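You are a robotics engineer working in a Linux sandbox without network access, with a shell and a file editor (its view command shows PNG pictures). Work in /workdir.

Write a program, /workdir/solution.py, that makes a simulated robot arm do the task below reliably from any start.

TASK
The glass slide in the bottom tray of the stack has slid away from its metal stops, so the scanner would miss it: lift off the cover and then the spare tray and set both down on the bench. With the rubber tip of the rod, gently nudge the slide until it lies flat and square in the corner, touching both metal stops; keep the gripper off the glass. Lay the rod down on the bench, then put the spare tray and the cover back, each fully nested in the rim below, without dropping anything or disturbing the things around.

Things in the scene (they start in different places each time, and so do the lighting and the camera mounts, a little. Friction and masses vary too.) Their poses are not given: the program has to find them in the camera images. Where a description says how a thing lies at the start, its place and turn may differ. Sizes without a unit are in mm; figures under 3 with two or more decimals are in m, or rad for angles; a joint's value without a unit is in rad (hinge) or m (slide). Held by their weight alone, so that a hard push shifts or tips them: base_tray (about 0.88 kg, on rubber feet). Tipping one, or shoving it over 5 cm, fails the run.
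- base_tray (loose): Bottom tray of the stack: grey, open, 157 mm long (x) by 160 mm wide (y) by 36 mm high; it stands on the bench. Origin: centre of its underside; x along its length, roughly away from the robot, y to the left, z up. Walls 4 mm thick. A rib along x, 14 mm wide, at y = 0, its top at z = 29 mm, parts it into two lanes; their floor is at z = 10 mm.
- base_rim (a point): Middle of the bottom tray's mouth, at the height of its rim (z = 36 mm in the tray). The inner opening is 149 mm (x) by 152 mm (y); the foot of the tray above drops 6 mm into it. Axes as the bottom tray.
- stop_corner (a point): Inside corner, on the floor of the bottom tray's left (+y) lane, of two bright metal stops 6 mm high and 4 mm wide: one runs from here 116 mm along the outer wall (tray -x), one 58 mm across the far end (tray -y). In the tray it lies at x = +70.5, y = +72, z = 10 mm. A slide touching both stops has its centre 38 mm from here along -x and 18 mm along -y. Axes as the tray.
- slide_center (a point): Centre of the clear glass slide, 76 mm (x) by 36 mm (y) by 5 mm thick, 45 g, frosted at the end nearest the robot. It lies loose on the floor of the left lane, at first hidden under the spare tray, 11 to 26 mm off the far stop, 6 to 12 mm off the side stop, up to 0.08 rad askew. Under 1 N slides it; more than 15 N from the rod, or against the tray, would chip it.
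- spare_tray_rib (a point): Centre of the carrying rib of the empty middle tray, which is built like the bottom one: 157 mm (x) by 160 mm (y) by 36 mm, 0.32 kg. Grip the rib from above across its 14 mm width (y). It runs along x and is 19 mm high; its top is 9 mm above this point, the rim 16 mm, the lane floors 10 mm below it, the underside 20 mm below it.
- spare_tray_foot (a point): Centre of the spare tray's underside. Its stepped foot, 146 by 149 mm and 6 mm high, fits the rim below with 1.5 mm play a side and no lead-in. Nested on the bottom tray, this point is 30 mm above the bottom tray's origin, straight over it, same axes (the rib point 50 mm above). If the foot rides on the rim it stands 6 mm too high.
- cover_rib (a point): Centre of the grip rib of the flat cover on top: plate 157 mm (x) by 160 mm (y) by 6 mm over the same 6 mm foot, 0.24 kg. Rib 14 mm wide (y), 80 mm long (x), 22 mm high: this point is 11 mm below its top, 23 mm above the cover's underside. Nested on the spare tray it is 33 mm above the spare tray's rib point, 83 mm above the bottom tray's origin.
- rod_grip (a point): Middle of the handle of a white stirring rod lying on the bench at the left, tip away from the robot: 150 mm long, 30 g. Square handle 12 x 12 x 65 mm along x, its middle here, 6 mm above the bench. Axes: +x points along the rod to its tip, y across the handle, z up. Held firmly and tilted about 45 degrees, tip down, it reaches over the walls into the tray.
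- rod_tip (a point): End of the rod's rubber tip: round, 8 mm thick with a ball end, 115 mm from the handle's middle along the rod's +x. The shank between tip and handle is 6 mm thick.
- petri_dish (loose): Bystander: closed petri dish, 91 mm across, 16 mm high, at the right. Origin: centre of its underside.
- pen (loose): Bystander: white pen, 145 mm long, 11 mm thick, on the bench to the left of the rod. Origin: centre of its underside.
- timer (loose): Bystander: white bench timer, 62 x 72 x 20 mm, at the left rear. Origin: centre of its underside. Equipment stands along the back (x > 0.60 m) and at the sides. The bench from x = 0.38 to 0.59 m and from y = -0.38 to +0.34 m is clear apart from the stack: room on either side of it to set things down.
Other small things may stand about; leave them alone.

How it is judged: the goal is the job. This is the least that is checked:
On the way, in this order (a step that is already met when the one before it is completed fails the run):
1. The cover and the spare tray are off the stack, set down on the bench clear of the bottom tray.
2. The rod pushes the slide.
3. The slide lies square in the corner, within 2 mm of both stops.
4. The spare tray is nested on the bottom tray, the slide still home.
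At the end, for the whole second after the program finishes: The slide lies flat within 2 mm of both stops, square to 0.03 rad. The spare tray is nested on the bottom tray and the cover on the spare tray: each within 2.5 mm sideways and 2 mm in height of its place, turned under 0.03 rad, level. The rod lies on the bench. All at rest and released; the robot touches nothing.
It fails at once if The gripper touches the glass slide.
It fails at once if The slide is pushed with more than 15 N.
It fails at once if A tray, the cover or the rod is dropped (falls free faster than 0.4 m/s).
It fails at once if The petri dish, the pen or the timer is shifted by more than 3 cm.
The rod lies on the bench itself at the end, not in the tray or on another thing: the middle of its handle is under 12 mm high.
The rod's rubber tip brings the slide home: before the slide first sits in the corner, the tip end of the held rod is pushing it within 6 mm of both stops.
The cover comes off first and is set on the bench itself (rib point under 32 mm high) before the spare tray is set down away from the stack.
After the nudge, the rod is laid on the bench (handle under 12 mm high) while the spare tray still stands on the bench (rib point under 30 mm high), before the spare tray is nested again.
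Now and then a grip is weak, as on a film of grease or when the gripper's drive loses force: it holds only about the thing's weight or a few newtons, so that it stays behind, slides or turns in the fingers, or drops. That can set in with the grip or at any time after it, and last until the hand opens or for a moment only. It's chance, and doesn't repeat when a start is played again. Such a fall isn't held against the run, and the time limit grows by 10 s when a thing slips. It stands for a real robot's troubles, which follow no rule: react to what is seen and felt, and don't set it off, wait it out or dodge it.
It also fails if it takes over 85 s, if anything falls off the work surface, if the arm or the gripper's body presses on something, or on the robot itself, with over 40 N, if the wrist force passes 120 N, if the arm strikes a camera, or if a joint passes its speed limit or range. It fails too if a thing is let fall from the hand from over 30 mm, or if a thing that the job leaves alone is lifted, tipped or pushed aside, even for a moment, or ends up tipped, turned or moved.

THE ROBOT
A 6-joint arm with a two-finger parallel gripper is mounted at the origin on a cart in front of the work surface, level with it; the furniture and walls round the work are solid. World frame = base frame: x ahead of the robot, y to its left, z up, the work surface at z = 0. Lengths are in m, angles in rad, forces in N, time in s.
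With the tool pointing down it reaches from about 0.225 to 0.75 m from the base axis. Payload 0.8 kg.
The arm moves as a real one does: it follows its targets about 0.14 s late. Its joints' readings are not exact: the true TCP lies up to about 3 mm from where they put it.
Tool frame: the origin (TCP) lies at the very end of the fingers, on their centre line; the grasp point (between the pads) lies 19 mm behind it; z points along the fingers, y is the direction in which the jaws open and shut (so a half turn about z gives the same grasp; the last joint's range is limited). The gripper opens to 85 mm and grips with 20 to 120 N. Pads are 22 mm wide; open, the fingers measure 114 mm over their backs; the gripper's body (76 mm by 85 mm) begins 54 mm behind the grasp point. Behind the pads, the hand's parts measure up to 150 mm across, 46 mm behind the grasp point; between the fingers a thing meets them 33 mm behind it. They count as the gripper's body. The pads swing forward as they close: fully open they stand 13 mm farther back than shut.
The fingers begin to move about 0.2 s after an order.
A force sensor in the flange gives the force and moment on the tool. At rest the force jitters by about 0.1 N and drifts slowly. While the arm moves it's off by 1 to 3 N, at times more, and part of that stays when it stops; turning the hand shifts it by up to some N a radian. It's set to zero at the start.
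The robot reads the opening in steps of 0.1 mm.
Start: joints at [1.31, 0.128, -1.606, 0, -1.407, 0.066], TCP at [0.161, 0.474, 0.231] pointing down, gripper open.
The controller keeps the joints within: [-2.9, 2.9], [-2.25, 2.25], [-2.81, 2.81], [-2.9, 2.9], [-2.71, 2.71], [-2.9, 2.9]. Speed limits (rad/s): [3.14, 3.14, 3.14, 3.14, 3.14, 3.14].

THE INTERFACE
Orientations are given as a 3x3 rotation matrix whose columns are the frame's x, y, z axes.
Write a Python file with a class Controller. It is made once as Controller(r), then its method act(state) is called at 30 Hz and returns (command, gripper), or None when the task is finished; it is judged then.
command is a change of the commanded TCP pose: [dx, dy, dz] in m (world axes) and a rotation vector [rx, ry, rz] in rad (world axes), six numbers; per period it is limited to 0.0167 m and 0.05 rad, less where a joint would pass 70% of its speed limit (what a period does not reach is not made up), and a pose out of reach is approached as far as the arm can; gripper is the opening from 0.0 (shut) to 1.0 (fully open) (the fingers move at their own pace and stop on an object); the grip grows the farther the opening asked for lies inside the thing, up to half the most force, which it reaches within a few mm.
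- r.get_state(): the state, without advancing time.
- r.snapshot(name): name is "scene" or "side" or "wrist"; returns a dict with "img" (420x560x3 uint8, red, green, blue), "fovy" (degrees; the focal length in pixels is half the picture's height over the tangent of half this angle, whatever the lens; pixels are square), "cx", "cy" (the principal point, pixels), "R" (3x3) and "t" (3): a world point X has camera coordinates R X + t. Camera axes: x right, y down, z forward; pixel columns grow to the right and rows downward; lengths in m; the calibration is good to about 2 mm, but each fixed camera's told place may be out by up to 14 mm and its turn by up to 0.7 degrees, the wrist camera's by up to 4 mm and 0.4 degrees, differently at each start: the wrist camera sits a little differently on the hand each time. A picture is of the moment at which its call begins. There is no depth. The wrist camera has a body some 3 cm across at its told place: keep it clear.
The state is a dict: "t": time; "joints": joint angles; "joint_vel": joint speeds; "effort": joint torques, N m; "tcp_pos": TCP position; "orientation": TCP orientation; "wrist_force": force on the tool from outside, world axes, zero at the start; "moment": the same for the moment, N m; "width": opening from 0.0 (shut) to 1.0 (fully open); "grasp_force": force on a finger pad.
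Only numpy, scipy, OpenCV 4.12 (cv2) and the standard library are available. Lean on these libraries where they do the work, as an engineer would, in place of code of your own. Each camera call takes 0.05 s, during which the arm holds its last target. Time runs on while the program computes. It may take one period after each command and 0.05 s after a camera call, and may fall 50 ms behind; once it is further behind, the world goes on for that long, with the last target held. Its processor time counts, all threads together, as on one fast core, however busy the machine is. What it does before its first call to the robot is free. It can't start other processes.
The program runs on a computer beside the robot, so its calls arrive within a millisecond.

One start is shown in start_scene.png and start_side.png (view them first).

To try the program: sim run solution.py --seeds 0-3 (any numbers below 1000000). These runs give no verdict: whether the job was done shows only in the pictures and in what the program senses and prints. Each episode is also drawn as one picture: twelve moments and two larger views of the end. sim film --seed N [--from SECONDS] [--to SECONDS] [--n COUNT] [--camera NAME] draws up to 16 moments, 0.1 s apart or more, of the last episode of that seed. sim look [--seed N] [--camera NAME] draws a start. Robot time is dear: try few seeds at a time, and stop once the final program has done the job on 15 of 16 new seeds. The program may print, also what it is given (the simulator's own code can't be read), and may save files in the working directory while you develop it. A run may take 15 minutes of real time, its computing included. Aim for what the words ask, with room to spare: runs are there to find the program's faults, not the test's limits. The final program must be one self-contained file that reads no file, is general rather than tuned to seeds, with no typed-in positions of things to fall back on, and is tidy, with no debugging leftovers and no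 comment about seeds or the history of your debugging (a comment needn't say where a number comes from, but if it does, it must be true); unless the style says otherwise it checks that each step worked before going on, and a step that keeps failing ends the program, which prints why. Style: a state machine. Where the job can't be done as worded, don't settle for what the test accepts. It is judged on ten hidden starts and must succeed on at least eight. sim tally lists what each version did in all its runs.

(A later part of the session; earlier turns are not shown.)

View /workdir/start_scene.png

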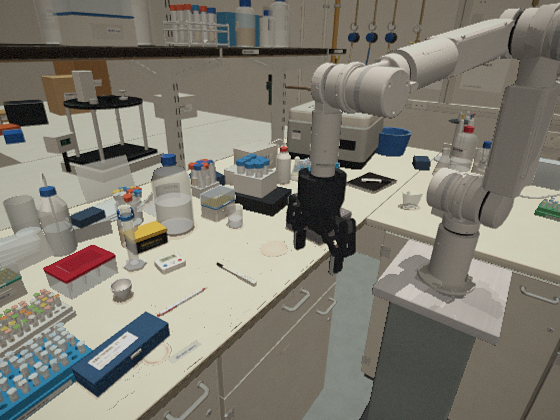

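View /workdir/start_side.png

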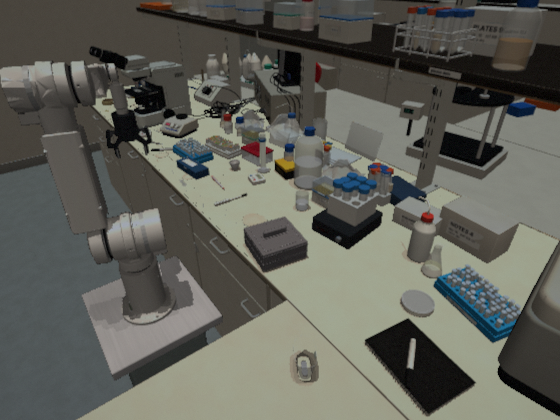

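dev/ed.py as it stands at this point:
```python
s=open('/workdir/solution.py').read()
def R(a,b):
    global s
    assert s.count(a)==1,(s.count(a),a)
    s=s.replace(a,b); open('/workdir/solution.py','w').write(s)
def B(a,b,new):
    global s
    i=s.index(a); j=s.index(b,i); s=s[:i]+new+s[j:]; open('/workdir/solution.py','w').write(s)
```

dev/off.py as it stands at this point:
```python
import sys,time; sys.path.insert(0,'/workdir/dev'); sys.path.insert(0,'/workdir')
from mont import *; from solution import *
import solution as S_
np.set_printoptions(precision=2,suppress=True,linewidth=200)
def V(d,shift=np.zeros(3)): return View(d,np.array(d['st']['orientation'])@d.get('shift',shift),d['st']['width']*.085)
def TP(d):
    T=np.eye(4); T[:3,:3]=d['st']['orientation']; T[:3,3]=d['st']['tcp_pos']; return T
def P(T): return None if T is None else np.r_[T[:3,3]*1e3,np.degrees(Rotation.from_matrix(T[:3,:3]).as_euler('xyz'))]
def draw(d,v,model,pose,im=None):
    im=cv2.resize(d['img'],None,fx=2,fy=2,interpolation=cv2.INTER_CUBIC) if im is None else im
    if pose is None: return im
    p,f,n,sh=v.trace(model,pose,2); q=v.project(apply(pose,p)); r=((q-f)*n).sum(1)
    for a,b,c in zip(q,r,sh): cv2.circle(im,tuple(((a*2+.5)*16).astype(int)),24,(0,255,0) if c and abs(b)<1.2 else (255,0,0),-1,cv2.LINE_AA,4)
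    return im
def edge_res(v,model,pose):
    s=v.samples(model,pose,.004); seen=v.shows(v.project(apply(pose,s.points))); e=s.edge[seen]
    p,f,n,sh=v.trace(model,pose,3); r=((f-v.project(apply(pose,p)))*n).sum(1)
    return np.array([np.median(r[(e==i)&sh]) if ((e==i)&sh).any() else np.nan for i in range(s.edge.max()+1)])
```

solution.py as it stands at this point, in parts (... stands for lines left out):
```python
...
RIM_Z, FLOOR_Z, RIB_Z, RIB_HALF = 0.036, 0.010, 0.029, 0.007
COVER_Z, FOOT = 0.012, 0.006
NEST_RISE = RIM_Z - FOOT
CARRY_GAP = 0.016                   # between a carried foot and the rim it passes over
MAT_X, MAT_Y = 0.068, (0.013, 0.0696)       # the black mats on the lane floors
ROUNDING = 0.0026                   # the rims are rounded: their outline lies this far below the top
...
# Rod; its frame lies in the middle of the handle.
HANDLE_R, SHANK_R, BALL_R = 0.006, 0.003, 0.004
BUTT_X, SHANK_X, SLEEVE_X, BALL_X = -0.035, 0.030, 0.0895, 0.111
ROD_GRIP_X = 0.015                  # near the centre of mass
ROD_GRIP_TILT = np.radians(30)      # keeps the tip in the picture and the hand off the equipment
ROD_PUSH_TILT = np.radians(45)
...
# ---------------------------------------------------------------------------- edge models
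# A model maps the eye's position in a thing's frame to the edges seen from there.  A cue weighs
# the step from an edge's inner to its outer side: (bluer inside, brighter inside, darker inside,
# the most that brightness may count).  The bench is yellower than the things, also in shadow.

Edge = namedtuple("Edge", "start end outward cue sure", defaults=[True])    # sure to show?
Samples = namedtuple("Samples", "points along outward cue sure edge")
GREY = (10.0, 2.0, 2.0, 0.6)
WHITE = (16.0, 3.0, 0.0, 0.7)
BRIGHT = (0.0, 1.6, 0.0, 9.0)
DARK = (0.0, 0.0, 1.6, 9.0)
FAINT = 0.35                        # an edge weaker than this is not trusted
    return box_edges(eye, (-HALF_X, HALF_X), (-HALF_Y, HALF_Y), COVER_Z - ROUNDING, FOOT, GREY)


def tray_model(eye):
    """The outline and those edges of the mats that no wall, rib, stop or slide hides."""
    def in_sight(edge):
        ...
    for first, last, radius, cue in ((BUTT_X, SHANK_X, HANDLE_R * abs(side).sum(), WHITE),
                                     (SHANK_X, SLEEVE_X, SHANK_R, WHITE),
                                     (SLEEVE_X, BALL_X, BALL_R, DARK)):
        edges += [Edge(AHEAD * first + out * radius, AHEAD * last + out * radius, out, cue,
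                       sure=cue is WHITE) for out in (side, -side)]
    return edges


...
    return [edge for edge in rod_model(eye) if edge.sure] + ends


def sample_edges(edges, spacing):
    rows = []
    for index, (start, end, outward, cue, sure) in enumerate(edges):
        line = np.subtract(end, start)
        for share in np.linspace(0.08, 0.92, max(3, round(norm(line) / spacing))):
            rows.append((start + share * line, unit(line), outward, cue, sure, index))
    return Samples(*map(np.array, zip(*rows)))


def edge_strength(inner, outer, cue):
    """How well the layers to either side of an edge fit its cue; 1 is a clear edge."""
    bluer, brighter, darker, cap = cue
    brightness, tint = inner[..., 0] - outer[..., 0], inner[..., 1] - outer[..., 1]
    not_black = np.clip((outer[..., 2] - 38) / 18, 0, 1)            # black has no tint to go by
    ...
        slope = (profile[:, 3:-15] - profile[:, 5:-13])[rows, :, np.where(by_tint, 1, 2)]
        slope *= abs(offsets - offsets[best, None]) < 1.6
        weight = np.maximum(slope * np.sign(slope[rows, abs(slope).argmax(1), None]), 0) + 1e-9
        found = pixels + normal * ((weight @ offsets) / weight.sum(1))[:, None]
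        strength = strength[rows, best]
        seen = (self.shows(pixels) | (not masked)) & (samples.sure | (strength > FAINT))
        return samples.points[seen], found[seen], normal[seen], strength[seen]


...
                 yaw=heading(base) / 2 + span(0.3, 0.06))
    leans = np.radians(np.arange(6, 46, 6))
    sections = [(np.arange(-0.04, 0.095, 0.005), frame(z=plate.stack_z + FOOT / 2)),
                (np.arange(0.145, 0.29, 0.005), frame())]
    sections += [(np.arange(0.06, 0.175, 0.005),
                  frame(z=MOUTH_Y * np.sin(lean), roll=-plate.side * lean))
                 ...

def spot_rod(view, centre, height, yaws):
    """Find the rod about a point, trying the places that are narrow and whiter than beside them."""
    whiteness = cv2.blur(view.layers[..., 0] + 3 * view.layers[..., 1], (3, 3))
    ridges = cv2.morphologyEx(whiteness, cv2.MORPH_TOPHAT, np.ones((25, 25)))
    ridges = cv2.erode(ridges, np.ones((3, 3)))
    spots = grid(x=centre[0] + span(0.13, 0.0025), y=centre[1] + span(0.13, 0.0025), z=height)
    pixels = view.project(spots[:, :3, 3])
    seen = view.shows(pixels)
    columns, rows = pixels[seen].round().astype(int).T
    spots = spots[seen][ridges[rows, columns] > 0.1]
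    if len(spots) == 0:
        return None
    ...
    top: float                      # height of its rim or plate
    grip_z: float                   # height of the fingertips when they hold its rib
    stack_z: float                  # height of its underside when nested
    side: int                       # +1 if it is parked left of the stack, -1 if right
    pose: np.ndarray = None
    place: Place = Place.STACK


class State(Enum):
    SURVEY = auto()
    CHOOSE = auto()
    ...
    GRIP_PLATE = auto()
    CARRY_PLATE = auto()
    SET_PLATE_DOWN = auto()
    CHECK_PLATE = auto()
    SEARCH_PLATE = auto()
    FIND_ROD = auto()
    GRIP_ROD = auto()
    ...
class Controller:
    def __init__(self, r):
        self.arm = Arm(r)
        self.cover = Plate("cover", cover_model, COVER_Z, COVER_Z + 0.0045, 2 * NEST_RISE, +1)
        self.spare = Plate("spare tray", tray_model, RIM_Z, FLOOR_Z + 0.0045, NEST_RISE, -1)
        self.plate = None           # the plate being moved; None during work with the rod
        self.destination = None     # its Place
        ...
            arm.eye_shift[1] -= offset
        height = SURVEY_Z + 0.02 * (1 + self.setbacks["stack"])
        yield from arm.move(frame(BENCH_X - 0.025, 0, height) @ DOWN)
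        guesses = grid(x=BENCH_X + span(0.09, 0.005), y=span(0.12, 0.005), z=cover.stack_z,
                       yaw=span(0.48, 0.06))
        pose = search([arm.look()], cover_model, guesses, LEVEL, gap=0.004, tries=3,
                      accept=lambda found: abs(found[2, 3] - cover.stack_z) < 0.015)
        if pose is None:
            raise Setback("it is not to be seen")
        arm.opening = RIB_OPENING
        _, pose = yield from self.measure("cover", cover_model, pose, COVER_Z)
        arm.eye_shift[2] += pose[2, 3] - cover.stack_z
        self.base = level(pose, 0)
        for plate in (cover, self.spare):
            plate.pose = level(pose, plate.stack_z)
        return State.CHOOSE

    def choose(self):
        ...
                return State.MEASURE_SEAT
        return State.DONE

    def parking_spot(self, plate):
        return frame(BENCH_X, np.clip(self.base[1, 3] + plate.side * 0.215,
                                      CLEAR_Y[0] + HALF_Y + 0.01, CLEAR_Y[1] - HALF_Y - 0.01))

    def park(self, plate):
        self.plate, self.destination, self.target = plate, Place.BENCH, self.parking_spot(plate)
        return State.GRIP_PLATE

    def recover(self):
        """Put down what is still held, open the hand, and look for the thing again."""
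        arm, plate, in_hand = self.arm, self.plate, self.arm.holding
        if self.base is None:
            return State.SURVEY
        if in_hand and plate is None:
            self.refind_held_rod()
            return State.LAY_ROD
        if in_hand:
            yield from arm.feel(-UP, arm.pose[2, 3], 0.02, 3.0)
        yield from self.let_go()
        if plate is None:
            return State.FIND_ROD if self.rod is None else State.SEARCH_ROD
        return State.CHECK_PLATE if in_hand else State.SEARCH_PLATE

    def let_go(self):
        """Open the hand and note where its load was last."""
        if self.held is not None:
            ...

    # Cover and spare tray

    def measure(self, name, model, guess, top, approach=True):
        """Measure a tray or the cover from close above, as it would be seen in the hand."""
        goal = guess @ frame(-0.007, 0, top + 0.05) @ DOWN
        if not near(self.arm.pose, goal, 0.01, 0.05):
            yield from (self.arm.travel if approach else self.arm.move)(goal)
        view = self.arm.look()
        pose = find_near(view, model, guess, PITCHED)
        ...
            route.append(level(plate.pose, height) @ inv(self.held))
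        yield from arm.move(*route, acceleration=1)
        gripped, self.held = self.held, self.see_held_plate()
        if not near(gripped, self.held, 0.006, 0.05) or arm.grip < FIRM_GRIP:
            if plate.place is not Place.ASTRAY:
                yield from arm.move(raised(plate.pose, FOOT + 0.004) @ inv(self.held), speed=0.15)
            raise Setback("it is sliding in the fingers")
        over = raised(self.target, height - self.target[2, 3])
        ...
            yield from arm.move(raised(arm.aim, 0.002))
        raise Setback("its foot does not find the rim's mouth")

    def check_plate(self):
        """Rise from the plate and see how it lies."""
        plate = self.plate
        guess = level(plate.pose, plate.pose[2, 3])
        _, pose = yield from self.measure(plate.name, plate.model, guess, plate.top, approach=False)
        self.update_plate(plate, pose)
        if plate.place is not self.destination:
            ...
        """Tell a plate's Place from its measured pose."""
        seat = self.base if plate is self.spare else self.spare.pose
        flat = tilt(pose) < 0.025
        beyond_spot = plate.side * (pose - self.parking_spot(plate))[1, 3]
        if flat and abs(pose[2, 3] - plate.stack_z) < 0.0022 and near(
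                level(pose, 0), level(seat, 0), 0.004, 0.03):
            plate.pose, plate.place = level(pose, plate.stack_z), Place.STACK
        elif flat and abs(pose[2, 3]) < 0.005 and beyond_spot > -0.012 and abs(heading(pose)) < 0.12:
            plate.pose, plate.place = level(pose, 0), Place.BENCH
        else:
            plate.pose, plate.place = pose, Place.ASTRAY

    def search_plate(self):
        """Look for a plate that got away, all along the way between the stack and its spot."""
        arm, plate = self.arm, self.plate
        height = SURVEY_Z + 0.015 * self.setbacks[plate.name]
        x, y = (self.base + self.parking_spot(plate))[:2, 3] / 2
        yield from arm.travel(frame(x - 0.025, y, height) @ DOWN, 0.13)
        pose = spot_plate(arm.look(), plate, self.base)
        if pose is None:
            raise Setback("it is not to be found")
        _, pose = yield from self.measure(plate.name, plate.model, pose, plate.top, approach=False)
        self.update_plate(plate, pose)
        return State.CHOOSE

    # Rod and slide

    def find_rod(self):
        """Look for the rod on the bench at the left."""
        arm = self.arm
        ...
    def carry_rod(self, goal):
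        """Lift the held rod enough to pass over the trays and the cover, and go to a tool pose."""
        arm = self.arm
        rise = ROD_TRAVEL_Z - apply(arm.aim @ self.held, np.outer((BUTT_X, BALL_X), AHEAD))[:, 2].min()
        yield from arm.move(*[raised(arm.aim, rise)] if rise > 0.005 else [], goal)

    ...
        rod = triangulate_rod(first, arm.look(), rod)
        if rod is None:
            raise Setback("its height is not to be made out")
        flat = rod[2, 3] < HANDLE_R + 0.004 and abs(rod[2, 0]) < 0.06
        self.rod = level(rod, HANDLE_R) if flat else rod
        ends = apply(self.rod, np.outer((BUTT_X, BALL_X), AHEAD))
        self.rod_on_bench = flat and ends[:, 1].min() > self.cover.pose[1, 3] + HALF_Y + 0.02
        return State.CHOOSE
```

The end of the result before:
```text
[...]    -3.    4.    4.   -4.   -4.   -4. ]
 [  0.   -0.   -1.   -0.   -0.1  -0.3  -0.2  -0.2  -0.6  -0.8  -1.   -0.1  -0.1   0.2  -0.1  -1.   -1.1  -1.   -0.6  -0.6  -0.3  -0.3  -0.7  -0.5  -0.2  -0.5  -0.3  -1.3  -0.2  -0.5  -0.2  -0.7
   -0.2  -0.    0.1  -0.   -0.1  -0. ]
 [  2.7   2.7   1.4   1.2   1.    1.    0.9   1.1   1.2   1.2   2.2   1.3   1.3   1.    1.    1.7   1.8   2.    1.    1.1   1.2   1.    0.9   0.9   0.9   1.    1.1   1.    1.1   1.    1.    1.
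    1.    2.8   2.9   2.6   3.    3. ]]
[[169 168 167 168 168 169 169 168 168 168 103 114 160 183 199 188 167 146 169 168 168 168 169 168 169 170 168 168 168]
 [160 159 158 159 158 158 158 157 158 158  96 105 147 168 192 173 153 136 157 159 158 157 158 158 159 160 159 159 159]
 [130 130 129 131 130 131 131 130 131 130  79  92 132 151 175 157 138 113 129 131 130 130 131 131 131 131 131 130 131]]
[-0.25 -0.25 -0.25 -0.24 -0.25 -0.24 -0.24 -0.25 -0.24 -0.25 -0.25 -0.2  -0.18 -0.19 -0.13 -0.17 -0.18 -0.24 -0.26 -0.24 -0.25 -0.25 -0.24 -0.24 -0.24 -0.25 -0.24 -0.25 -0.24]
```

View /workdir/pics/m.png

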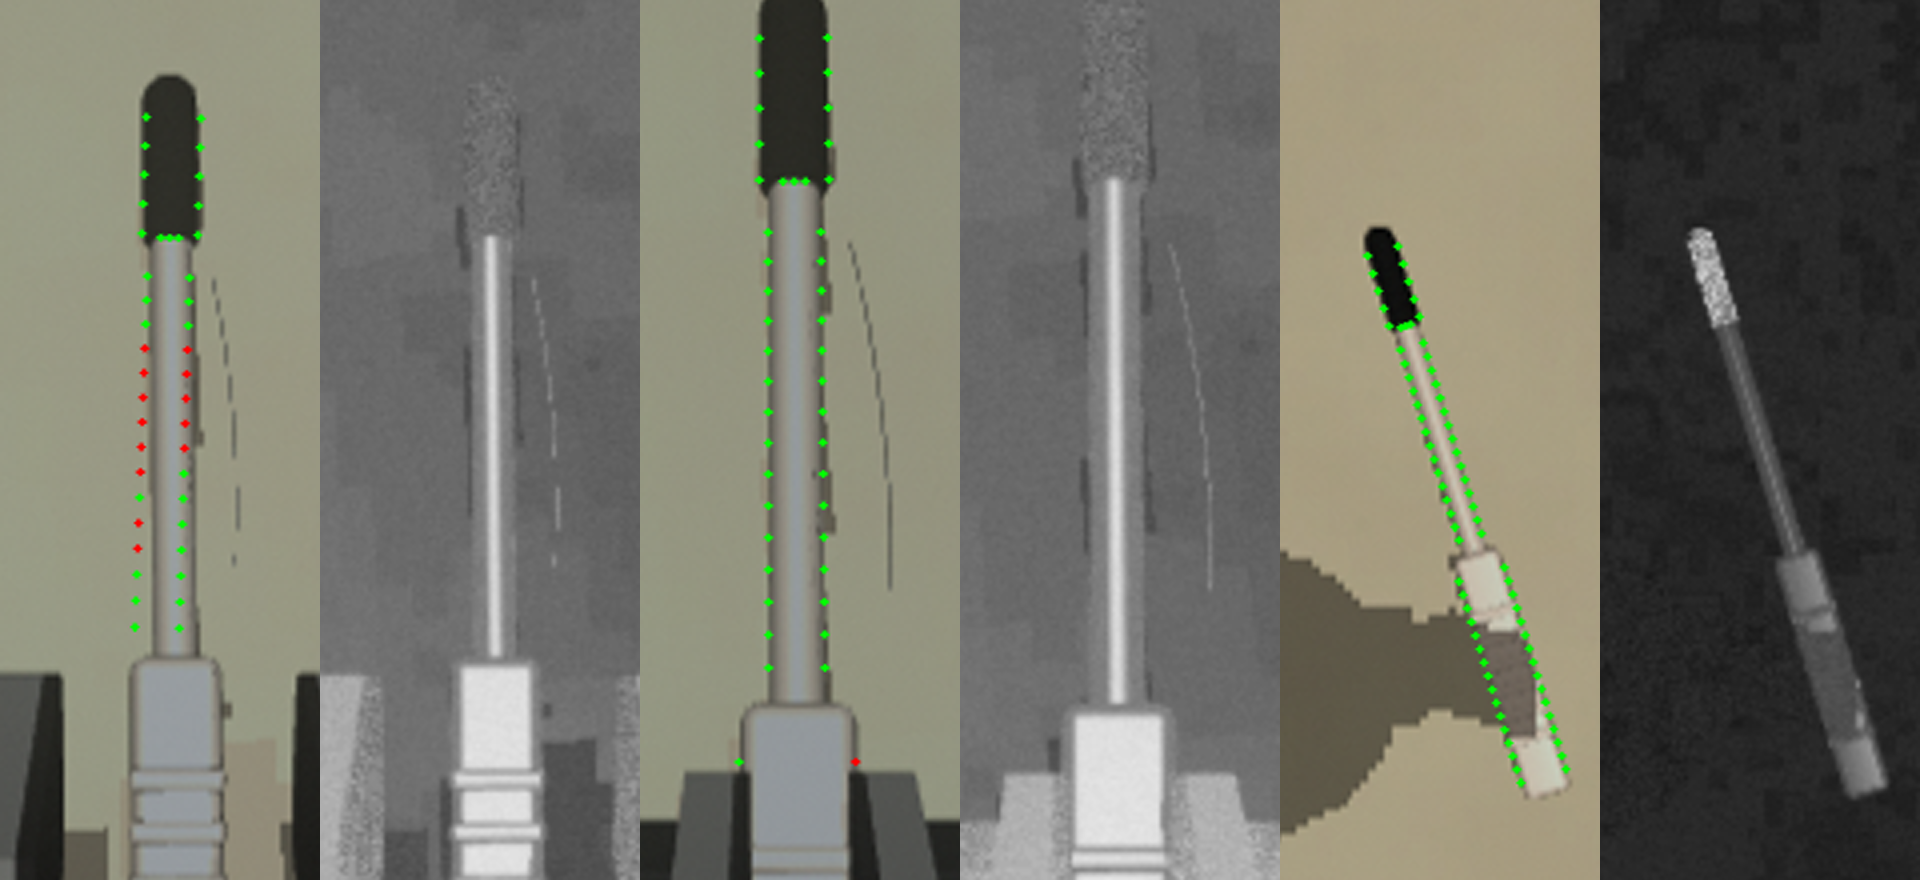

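```bash
cd /workdir/dev; python3 - <<'E'
from ed import *
R('''# the most that brightness may count).  The bench is yellower than the things, also in shadow.

Edge = namedtuple("Edge", "start end outward cue sure", defaults=[True])    # sure to show?
Samples = namedtuple("Samples", "points along outward cue sure edge")
''','''# the most that brightness may count).  The bench is yellower than the things, also in shadow.
# An edge that is not `sure` may fail to show.  The two sides of a thin part are twins, and only
# their middle is used: `twin` is +1 if the next edge is the other side, -1 if the previous one.

Edge = namedtuple("Edge", "start end outward cue sure twin", defaults=[True, 0])
Samples = namedtuple("Samples", "points along outward cue sure edge twin")
''')
R('''        edges += [Edge(AHEAD * first + out * radius, AHEAD * last + out * radius, out, cue,
                       sure=cue is WHITE) for out in (side, -side)]
''','''        for sign in (1, -1):
            aside = sign * side * radius
            edges.append(Edge(AHEAD * first + aside, AHEAD * last + aside, sign * side, cue,
                              sure=cue is WHITE, twin=sign))
''')
B("def sample_edges","def edge_strength",'''def sample_edges(edges, spacing):
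    rows = []
    for index, (start, end, outward, cue, sure, twin) in enumerate(edges):
        line = np.subtract(end, start)
        count = max(3, round(norm(line) / spacing + 0.01))
        for share in np.linspace(0.08, 0.92, count):
            rows.append((start + share * line, unit(line), outward, cue, sure, index,
                         len(rows) + twin * count))
    return Samples(*map(np.array, zip(*rows)))


''')
R('''        found = pixels + normal * ((weight @ offsets) / weight.sum(1))[:, None]
        strength = strength[rows, best]
        seen = (self.shows(pixels) | (not masked)) & (samples.sure | (strength > FAINT))
''','''        shift, strength = (weight @ offsets) / weight.sum(1), strength[rows, best]
        twin, paired = samples.twin, samples.twin != rows
        too_wide = paired & (shift + shift[twin] > 3)
        strength = np.where(too_wide, 0, np.minimum(strength, strength[twin]))
        found = pixels + normal * np.where(paired, (shift - shift[twin]) / 2, shift)[:, None]
        seen = self.shows(pixels) | (not masked)
        seen &= seen[twin] & (samples.sure | (strength > FAINT))
''')
R('''    whiteness = cv2.blur(view.layers[..., 0] + 3 * view.layers[..., 1], (3, 3))
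    ridges = cv2.morphologyEx(whiteness, cv2.MORPH_TOPHAT, np.ones((25, 25)))
    ridges = cv2.erode(ridges, np.ones((3, 3)))
''','''    ridges = cv2.morphologyEx(cv2.blur(view.layers, (3, 3)), cv2.MORPH_TOPHAT, np.ones((25, 25)))
    ridges = cv2.erode(ridges, np.ones((3, 3)))
    white = ((ridges[..., 0] > 0.25) | (ridges[..., 1] > 0.03)) & (view.layers[..., 2] > 45)
''')
R("spots = spots[seen][ridges[rows, columns] > 0.1]","spots = spots[seen][white[rows, columns]]")
R("flat = rod[2, 3] < HANDLE_R + 0.004 and abs(rod[2, 0]) < 0.06\n        self.rod = level(rod, HANDLE_R) if flat else rod\n        ends = apply(self.rod, np.outer((BUTT_X, BALL_X), AHEAD))\n        self.rod_on_bench = flat and ends[:, 1].min() > self.cover.pose[1, 3] + HALF_Y + 0.02\n",
  """ends = apply(rod, ROD_ENDS)
        beyond_trays = ends[:, 1].min() > max(self.base[1, 3], self.cover.pose[1, 3]) + HALF_Y + 0.015
        self.rod_on_bench = beyond_trays and ends[:, 2].max() < HANDLE_R + 0.012
        flat = self.rod_on_bench or ends[:, 2].max() < HANDLE_R + 0.005
        self.rod = level(rod, HANDLE_R) if flat else rod
""")
R("apply(arm.aim @ self.held, np.outer((BUTT_X, BALL_X), AHEAD))","apply(arm.aim @ self.held, ROD_ENDS)")
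R("ROD_GRIP_X = 0.015 ","ROD_ENDS = [(BUTT_X, 0, 0), (BALL_X, 0, 0)]\nROD_GRIP_X = 0.015 ")

# parking plan
R('''    side: int                       # +1 if it is parked left of the stack, -1 if right
    pose''','''    spot: np.ndarray = None         # where it is parked on the bench
    side: int = 0                   # +1 if that is left of the stack, -1 if right
    pose''')
R(", 2 * NEST_RISE, +1)",", 2 * NEST_RISE)"); R(", NEST_RISE, -1)",", NEST_RISE)")
B("    def parking_spot","    def park(","")
R("plate, Place.BENCH, self.parking_spot(plate)","plate, Place.BENCH, plate.spot")
R("(pose - self.parking_spot(plate))[1, 3]","(pose - plate.spot)[1, 3]")
R("beyond_spot > -0.012 and abs(heading(pose)) < 0.12","beyond_spot > -0.006 and abs(heading(pose)) < 0.08")
R('''        for plate in (cover, self.spare):
            plate.pose = level(pose, plate.stack_z)
''','''        for plate, y in zip((cover, self.spare), parking_plan(self.base)):
            plate.pose, plate.spot = level(pose, plate.stack_z), frame(BENCH_X, y)
            plate.side = np.sign(y - pose[1, 3])
''')
R('''class State(Enum):''','''def parking_plan(base):
    """The y at which to park the cover and the spare tray: on both sides of the stack or, if that
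    leaves less of a gap, both on its roomier side with the cover outermost."""
    y, turn = base[1, 3], abs(heading(base))
    touching = HALF_Y + HALF_Y * np.cos(turn) + HALF_X * np.sin(turn)
    room = {+1: CLEAR_Y[1] - HALF_Y - 0.005 - y - touching,
            -1: y - touching - CLEAR_Y[0] - HALF_Y - 0.005}
    side = max(room, key=room.get)
    gap = min((room[side] - 2 * HALF_Y) / 2, PARKING_GAP)
    if room[-side] >= gap:
        return [y + sign * (touching + min(room[sign], PARKING_GAP)) for sign in (+1, -1)]
    inner = y + side * (touching + gap)
    return [inner + side * (2 * HALF_Y + gap), inner]


class State(Enum):''')
R("CARRY_GAP = 0.016 ","PARKING_GAP = 0.045                 # between things on the bench, where there is room for it\nCARRY_GAP = 0.016 ")
R("y=span(0.12, 0.005), z=cover.stack_z","y=span(0.18, 0.005), z=cover.stack_z")
R('''        pose = search([arm.look()], cover_model, guesses, LEVEL, gap=0.004, tries=3,
                      accept=lambda found: abs(found[2, 3] - cover.stack_z) < 0.015)
        if pose is None:
            raise Setback("it is not to be seen")
        arm.opening = RIB_OPENING
        _, pose = yield from self.measure("cover", cover_model, pose, COVER_Z)
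''','''        pose = search([arm.look()], stack_model, guesses, LEVEL, gap=0.004, tries=4,
                      accept=lambda found: abs(found[2, 3] - cover.stack_z) < 0.015)
        if pose is None:
            raise Setback("it is not to be seen")
        arm.opening = RIB_OPENING
        _, pose = yield from self.measure("cover", cover_model, level(pose, cover.stack_z), COVER_Z)
''')
R('''def tray_model(eye):''','''def stack_model(eye):
    """The closed stack, in the cover's frame; its top edges against its own walls are faint."""
    box = (-HALF_X, HALF_X), (-HALF_Y, HALF_Y), COVER_Z - ROUNDING
    return box_edges(eye, *box, FOOT - 2 * NEST_RISE, GREY)


def tray_model(eye):''')
R('''    """The closed stack, in the cover's frame; its top edges against its own walls are faint."""''','''    """The closed stack, in the cover's frame."""''')
B("    def search_plate","    # Rod and slide",'''    def search_plate(self):
        """Look for a plate that got away, along the way between the stack and its spot."""
        arm, plate = self.arm, self.plate
        height = SURVEY_Z + 0.015 * self.setbacks[plate.name]
        (x, start), end = self.base[:2, 3], plate.spot[1, 3]
        stations = start + (end - start) * np.array([0.5] if abs(end - start) < 0.25 else [0.25, 0.75])
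        for y in sorted(stations, key=lambda station: abs(station - plate.pose[1, 3])):
            yield from arm.travel(frame((x + BENCH_X) / 2 - 0.025, y, height) @ DOWN, 0.13)
            pose = spot_plate(arm.look(), plate, self.base)
            if pose is not None:
                _, pose = yield from self.measure(plate.name, plate.model, pose, plate.top, direct=True)
                self.update_plate(plate, pose)
                return State.CHOOSE
        raise Setback("it is not to be found")

''')
R("(np.arange(0.145, 0.29, 0.005), frame())]","(np.arange(0.145, abs(plate.spot[1, 3] - y) + 0.07, 0.005), frame())]")
R("guess, top, approach=True):","guess, top, direct=False):")
R("(self.arm.travel if approach else self.arm.move)(goal)","(self.arm.move if direct else self.arm.travel)(goal)")
R("guess, plate.top, approach=False)","guess, plate.top, direct=True)")
# putting back
B("    def recover(self)","    def let_go",'''    def recover(self):
        """Put back what is still held, or else open the hand and look for the thing again."""
        if self.base is None:
            return State.SURVEY
        if self.arm.holding and self.plate is None:
            self.refind_held_rod()
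            return State.LAY_ROD
        if self.arm.holding:
            return State.PUT_PLATE_BACK
        yield from self.let_go()
        if self.plate is None:
            return State.FIND_ROD if self.rod is None else State.SEARCH_ROD
        return State.SEARCH_PLATE

''')
R("    CHECK_PLATE = auto()\n","    PUT_PLATE_BACK = auto()\n    CHECK_PLATE = auto()\n")
R('''        if not near(gripped, self.held, 0.006, 0.05) or arm.grip < FIRM_GRIP:
            if plate.place is not Place.ASTRAY:
                yield from arm.move(raised(plate.pose, FOOT + 0.004) @ inv(self.held), speed=0.15)
            raise Setback("it is sliding in the fingers")
''','''        if not near(gripped, self.held, 0.006, 0.05) or arm.grip < FIRM_GRIP:
            raise Setback("it is sliding in the fingers")
''')
R('''    def check_plate(self):''','''    def put_plate_back(self):
        """Return the held plate to where it was taken from, or to its spot if it had lain astray."""
        arm, plate = self.arm, self.plate
        support, now = plate.spot if plate.place is Place.ASTRAY else plate.pose, arm.aim @ self.held
        route = [raised(support, FOOT + 0.006)]
        if norm((now - support)[:2, 3]) > 0.02:
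            height = max(now[2, 3], plate.stack_z + FOOT + CARRY_GAP)
            route = [raised(now, height - now[2, 3]), level(support, height)] + route
            self.target = None if self.destination is Place.STACK else self.target
        yield from arm.move(*[pose @ inv(self.held) for pose in route], speed=0.25, acceleration=1.2)
        if (yield from arm.feel(-UP, FOOT + 0.02, 0.018, 3.0)) is None:
            raise Setback("nothing was felt beneath it")
        yield from self.let_go()
        return State.CHECK_PLATE

    def check_plate(self):''')
E
cat > t12.py <<'E'
from off import *
import glob,os
for y in (-.14,-.12,-.1,-.09,-.06,0,.04,.05,.06,.07,.08,.1,.13):
    for t in (0,.17): print(y,t,np.array(parking_plan(frame(.45,y,yaw=t)))*1e3,end=' | ')
    print()
runs=[os.path.basename(f)[:-4] for f in sorted(glob.glob('/workdir/data/r*.pkl'))]
for n in runs:
    sh=load(n)[1]; o=[]
    for d in sh:
        tg=d['tag'].split('@')[0]; v=V(d)
        if tg=='SURVEY' and 1<d['st']['t']<2.6:
            g=grid(x=BENCH_X+span(.09,.005),y=span(.18,.005),z=.06,yaw=span(.48,.06)); t=time.process_time()
            r=search([v],stack_model,g,LEVEL,gap=.004,tries=4,accept=lambda f:abs(f[2,3]-.06)<.015); dt=time.process_time()-t
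            b=[e for e in sh if e['base'] is not None][-1 if 0 else 1]['base']
            print(n,'stack',P(r),'close',P(b)[[0,1,5]],round(fit([v],stack_model,r,LEVEL).support,2),round(dt,2))
        if tg=='FIND_ROD':
            t=time.process_time(); r=spot_rod(v,(BENCH_X,LEFT_Y),HANDLE_R,span(1.2,.04)); o.append(('F',P(r)[[0,1,5]] if r is not None else None,r is not None and round(fit([v],rod_model,r,FLAT).support,2),round(time.process_time()-t,2)))
        if tg in('GRIP_ROD','CHECK_ROD') and d['st']['tcp_pos'][2]<.1 and not(d['held'] is not None and d['st']['tcp_pos'][2]>d['rod'][2,3]+.03):
            r=measure_rod(v,d['rod']); o.append((tg[0],P(r)[[0,1,5]] if r is not None else None,r is not None and round(fit([v],rod_model,r,FLAT).support,2)))
    for x in o: print('     ',*x)
E
OMP_NUM_THREADS=1 python3 t12.py
```

```text
-0.14 0 [255.   57.5] | -0.14 0.17 [255.    63.56] | 
-0.12 0 [255.   67.5] | -0.12 0.17 [255.    73.56] | 
-0.1 0 [ 105. -295.] | -0.1 0.17 [ 117.13 -295.  ] | 
-0.09 0 [ 115. -295.] | -0.09 0.17 [ 127.13 -295.  ] | 
-0.06 0 [ 145. -265.] | -0.06 0.17 [ 157.13 -277.13] | 
0 0 [ 205. -205.] | 0 0.17 [ 217.13 -217.13] | 
0.04 0 [ 245. -165.] | 0.04 0.17 [ 255.   -177.13] | 
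0.05 0 [ 255. -155.] | 0.05 0.17 [ 255.   -167.13] | 
0.06 0 [ 255. -145.] | 0.06 0.17 [ 255.   -157.13] | 
0.07 0 [ 255. -135.] | 0.07 0.17 [-295.   -118.56] | 
0.08 0 [-295.  -107.5] | 0.08 0.17 [-295.   -113.56] | 
0.1 0 [-295.   -97.5] | 0.1 0.17 [-295.   -103.56] | 
0.13 0 [-280.  -75.] | 0.13 0.17 [-292.13  -87.13] | 
r10310 stack [479.73  52.5   64.93   0.     0.    -5.64] close [479.38  53.38  -5.66] 0.93 0.22
      F [500.17 399.36  -2.13] 1.0 0.1
      G [499.96 400.53  -2.21] 0.94
      G [500.36 404.51  -4.47] 0.94
      G [500.33 396.71   1.64] 0.95
      G [500.9  400.11  -0.26] 0.99
      C [499.71 400.28  -2.79] 0.95
r11080 stack [496.67   8.59  61.94   0.     0.     3.86] close [497.14   9.31   3.93] 0.9 0.25
      F [466.93 358.06  13.88] 1.0 0.16
      G [467.7  360.18  13.7 ] 1.0
      G [468.67 357.8   14.62] 1.0
      C [468.02 355.55  15.47] 1.0
r16962 stack [426.52 -39.68  64.14   0.     0.    -9.78] close [427.15 -38.83  -9.72] 1.0 0.23
      F [426.4  359.41  13.13] 1.0 0.07
      G [427.02 360.65  12.93] 1.0
      G [427.04 360.18  12.76] 1.0
      C [427.54 359.12  13.32] 1.0
r19455 stack [ 481.55 -102.52   61.57    0.      0.     -7.21] close [ 482.1  -102.62   -7.15] 1.0 0.14
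      F [457.68 418.22  16.88] 0.99 0.07
      F [457.72 418.28  16.84] 1.0 0.07
      G [458.2  417.47  17.16] 0.99
      G [458.4  416.76  17.36] 0.98
      C [458.76 418.74  16.97] 0.99
r24006 stack [427.42   5.41  65.81   0.     0.     1.85] close [428.11   5.24   1.92] 1.0 0.35
      F [420.89 464.52  12.77] 1.0 0.12
      G [421.39 464.99  13.05] 1.0
      G [421.6  464.41  13.06] 1.0
      C [421.36 465.11  12.94] 1.0
r26361 stack [429.82 -17.02  64.82   0.     0.     1.64] close [436.54 -16.82   1.63] 1.0 0.35
      F [428.96 439.76   1.35] 0.99 0.07
      G [429.73 439.93   1.5 ] 0.99
      G [429.73 439.11   1.75] 0.99
r34229 stack [438.51 -62.39  66.14   0.     0.     9.3 ] close [438.76 -62.23   9.4 ] 1.0 0.2
      F [459.71 376.9   15.94] 0.96 0.07
      G [459.57 378.59  15.8 ] 0.95
      G [459.6  378.14  15.65] 0.94
      C [460.93 376.84  15.9 ] 0.95
r36360 stack [496.67   8.59  61.94   0.     0.     3.86] close [497.15   9.31   3.93] 0.9 0.14
      F [466.95 358.07  13.88] 1.0 0.11
      G [467.65 360.15  13.67] 1.0
      G [467.72 361.11  12.89] 1.0
      C [467.41 357.71  14.54] 1.0
r37149 stack [469.52   4.55  60.23   0.     0.    -8.48] close [469.68   4.53  -8.47] 0.92 0.29
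r39021 stack [420.1  101.55  64.03   0.     0.     5.73] close [420.91 102.51   5.82] 0.96 0.3
      F [463.34 380.71   7.56] 0.98 0.14
      G [464.22 381.98   7.59] 1.0
      G [464.86 379.17   8.76] 0.95
      C [463.63 382.7    6.56] 1.0
r39991 stack [467.76 -63.7   67.4    0.     0.    -2.55] close [467.91 -64.39  -2.53] 1.0 0.28
      F [410.23 433.86  13.47] 1.0 0.14
      G [410.91 434.32  13.58] 0.95
      G [411.99 431.51  15.13] 0.95
r42110 stack [467.76 -63.7   67.4    0.     0.    -2.55] close [467.91 -64.39  -2.52] 1.0 0.21
      F [410.19 433.84  13.45] 1.0 0.16
      G [410.94 434.21  13.67] 0.95
      G [410.71 436.35  12.57] 0.94
      G [ 420.47 -117.32   80.29] 0.95
      G [ 420.77 -117.29   80.21] 0.93
      C [408.35 431.36  10.33] 1.0
r48944 stack [470.62 -42.68  65.02   0.     0.    -9.89] close [470.56 -42.68  -9.89] 1.0 0.21
      F [503.66 393.6    0.43] 1.0 0.07
      G [504.39 393.09   0.6 ] 1.0
      G [504.22 392.45   0.85] 1.0
      C [504.38 394.22   0.42] 1.0
r54771 stack [469.17   4.6   60.73   0.     0.    -8.49] close [469.53   4.76  -8.42] 0.93 0.18
      F [462.37 416.68   9.05] 1.0 0.08
      G [463.31 417.07   9.23] 1.0
      G [463.22 419.01   8.22] 0.95
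      G [407.06  25.82  -3.66] 0.96
      G [408.14  26.98  -5.57] 0.92
      C [462.93 415.37   9.82] 1.0
r55267 stack [492.06  36.03  64.17   0.     0.    -5.47] close [493.12  36.64  -5.43] 0.99 0.22
      F [483.59 422.19  16.45] 1.0 0.08
      G [485.24 422.32  16.92] 1.0
      G [485.69 421.7   17.29] 1.0
      C [484.06 421.48  16.84] 1.0
r57604 stack [492.06  36.03  64.17   0.     0.    -5.47] close [493.12  36.63  -5.43] 0.99 0.21
      F [483.64 422.21  16.42] 1.0 0.07
      G [485.26 422.36  16.91] 1.0
      G [485.65 421.7   17.25] 1.0
      C [484.11 421.77  16.82] 1.0
r63571 stack [494.6   -7.13  63.13   0.     0.    -1.45] close [494.6   -7.13  -1.45] 0.93 0.13
      F [463.54 429.53  22.85] 1.0 0.08
      G [464.66 428.78  23.94] 0.81
      G [464.69 428.2   23.83] 1.0
      G [452.78 -61.71  80.04] 0.95
      G [452.92 -61.21  79.69] 0.94
      C [464.38 434.3   32.06] 1.0
      G [465.85 433.38  33.02] 1.0
      G [467.69 430.88  34.51] 1.0
r65180 stack [469.17   4.6   60.73   0.     0.    -8.49] close [469.53   4.75  -8.42] 0.93 0.17
      F [462.38 416.68   9.05] 1.0 0.08
      G [463.33 417.08   9.24] 1.0
      G [464.11 414.44  10.61] 1.0
      G [434.23 -42.45  83.74] 0.98
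      G [432.98 -41.33  81.13] 0.92
      C [461.95 411.84   2.97] 0.99
      G [462.59 412.16   2.94] 1.0
      G [463.08 409.16   4.28] 1.0
      C [462.53 418.15   8.48] 1.0
r8176 stack [478.27  15.98  64.1    0.     0.     9.31] close [478.27  15.98   9.31] 1.0 0.22
      F [437.53 372.89  -0.25] 1.0 0.07
      G [438.12 373.4   -0.35] 0.99
      G [438.   372.76  -0.17] 0.99
      C [438.21 373.28  -0.19] 0.99
```

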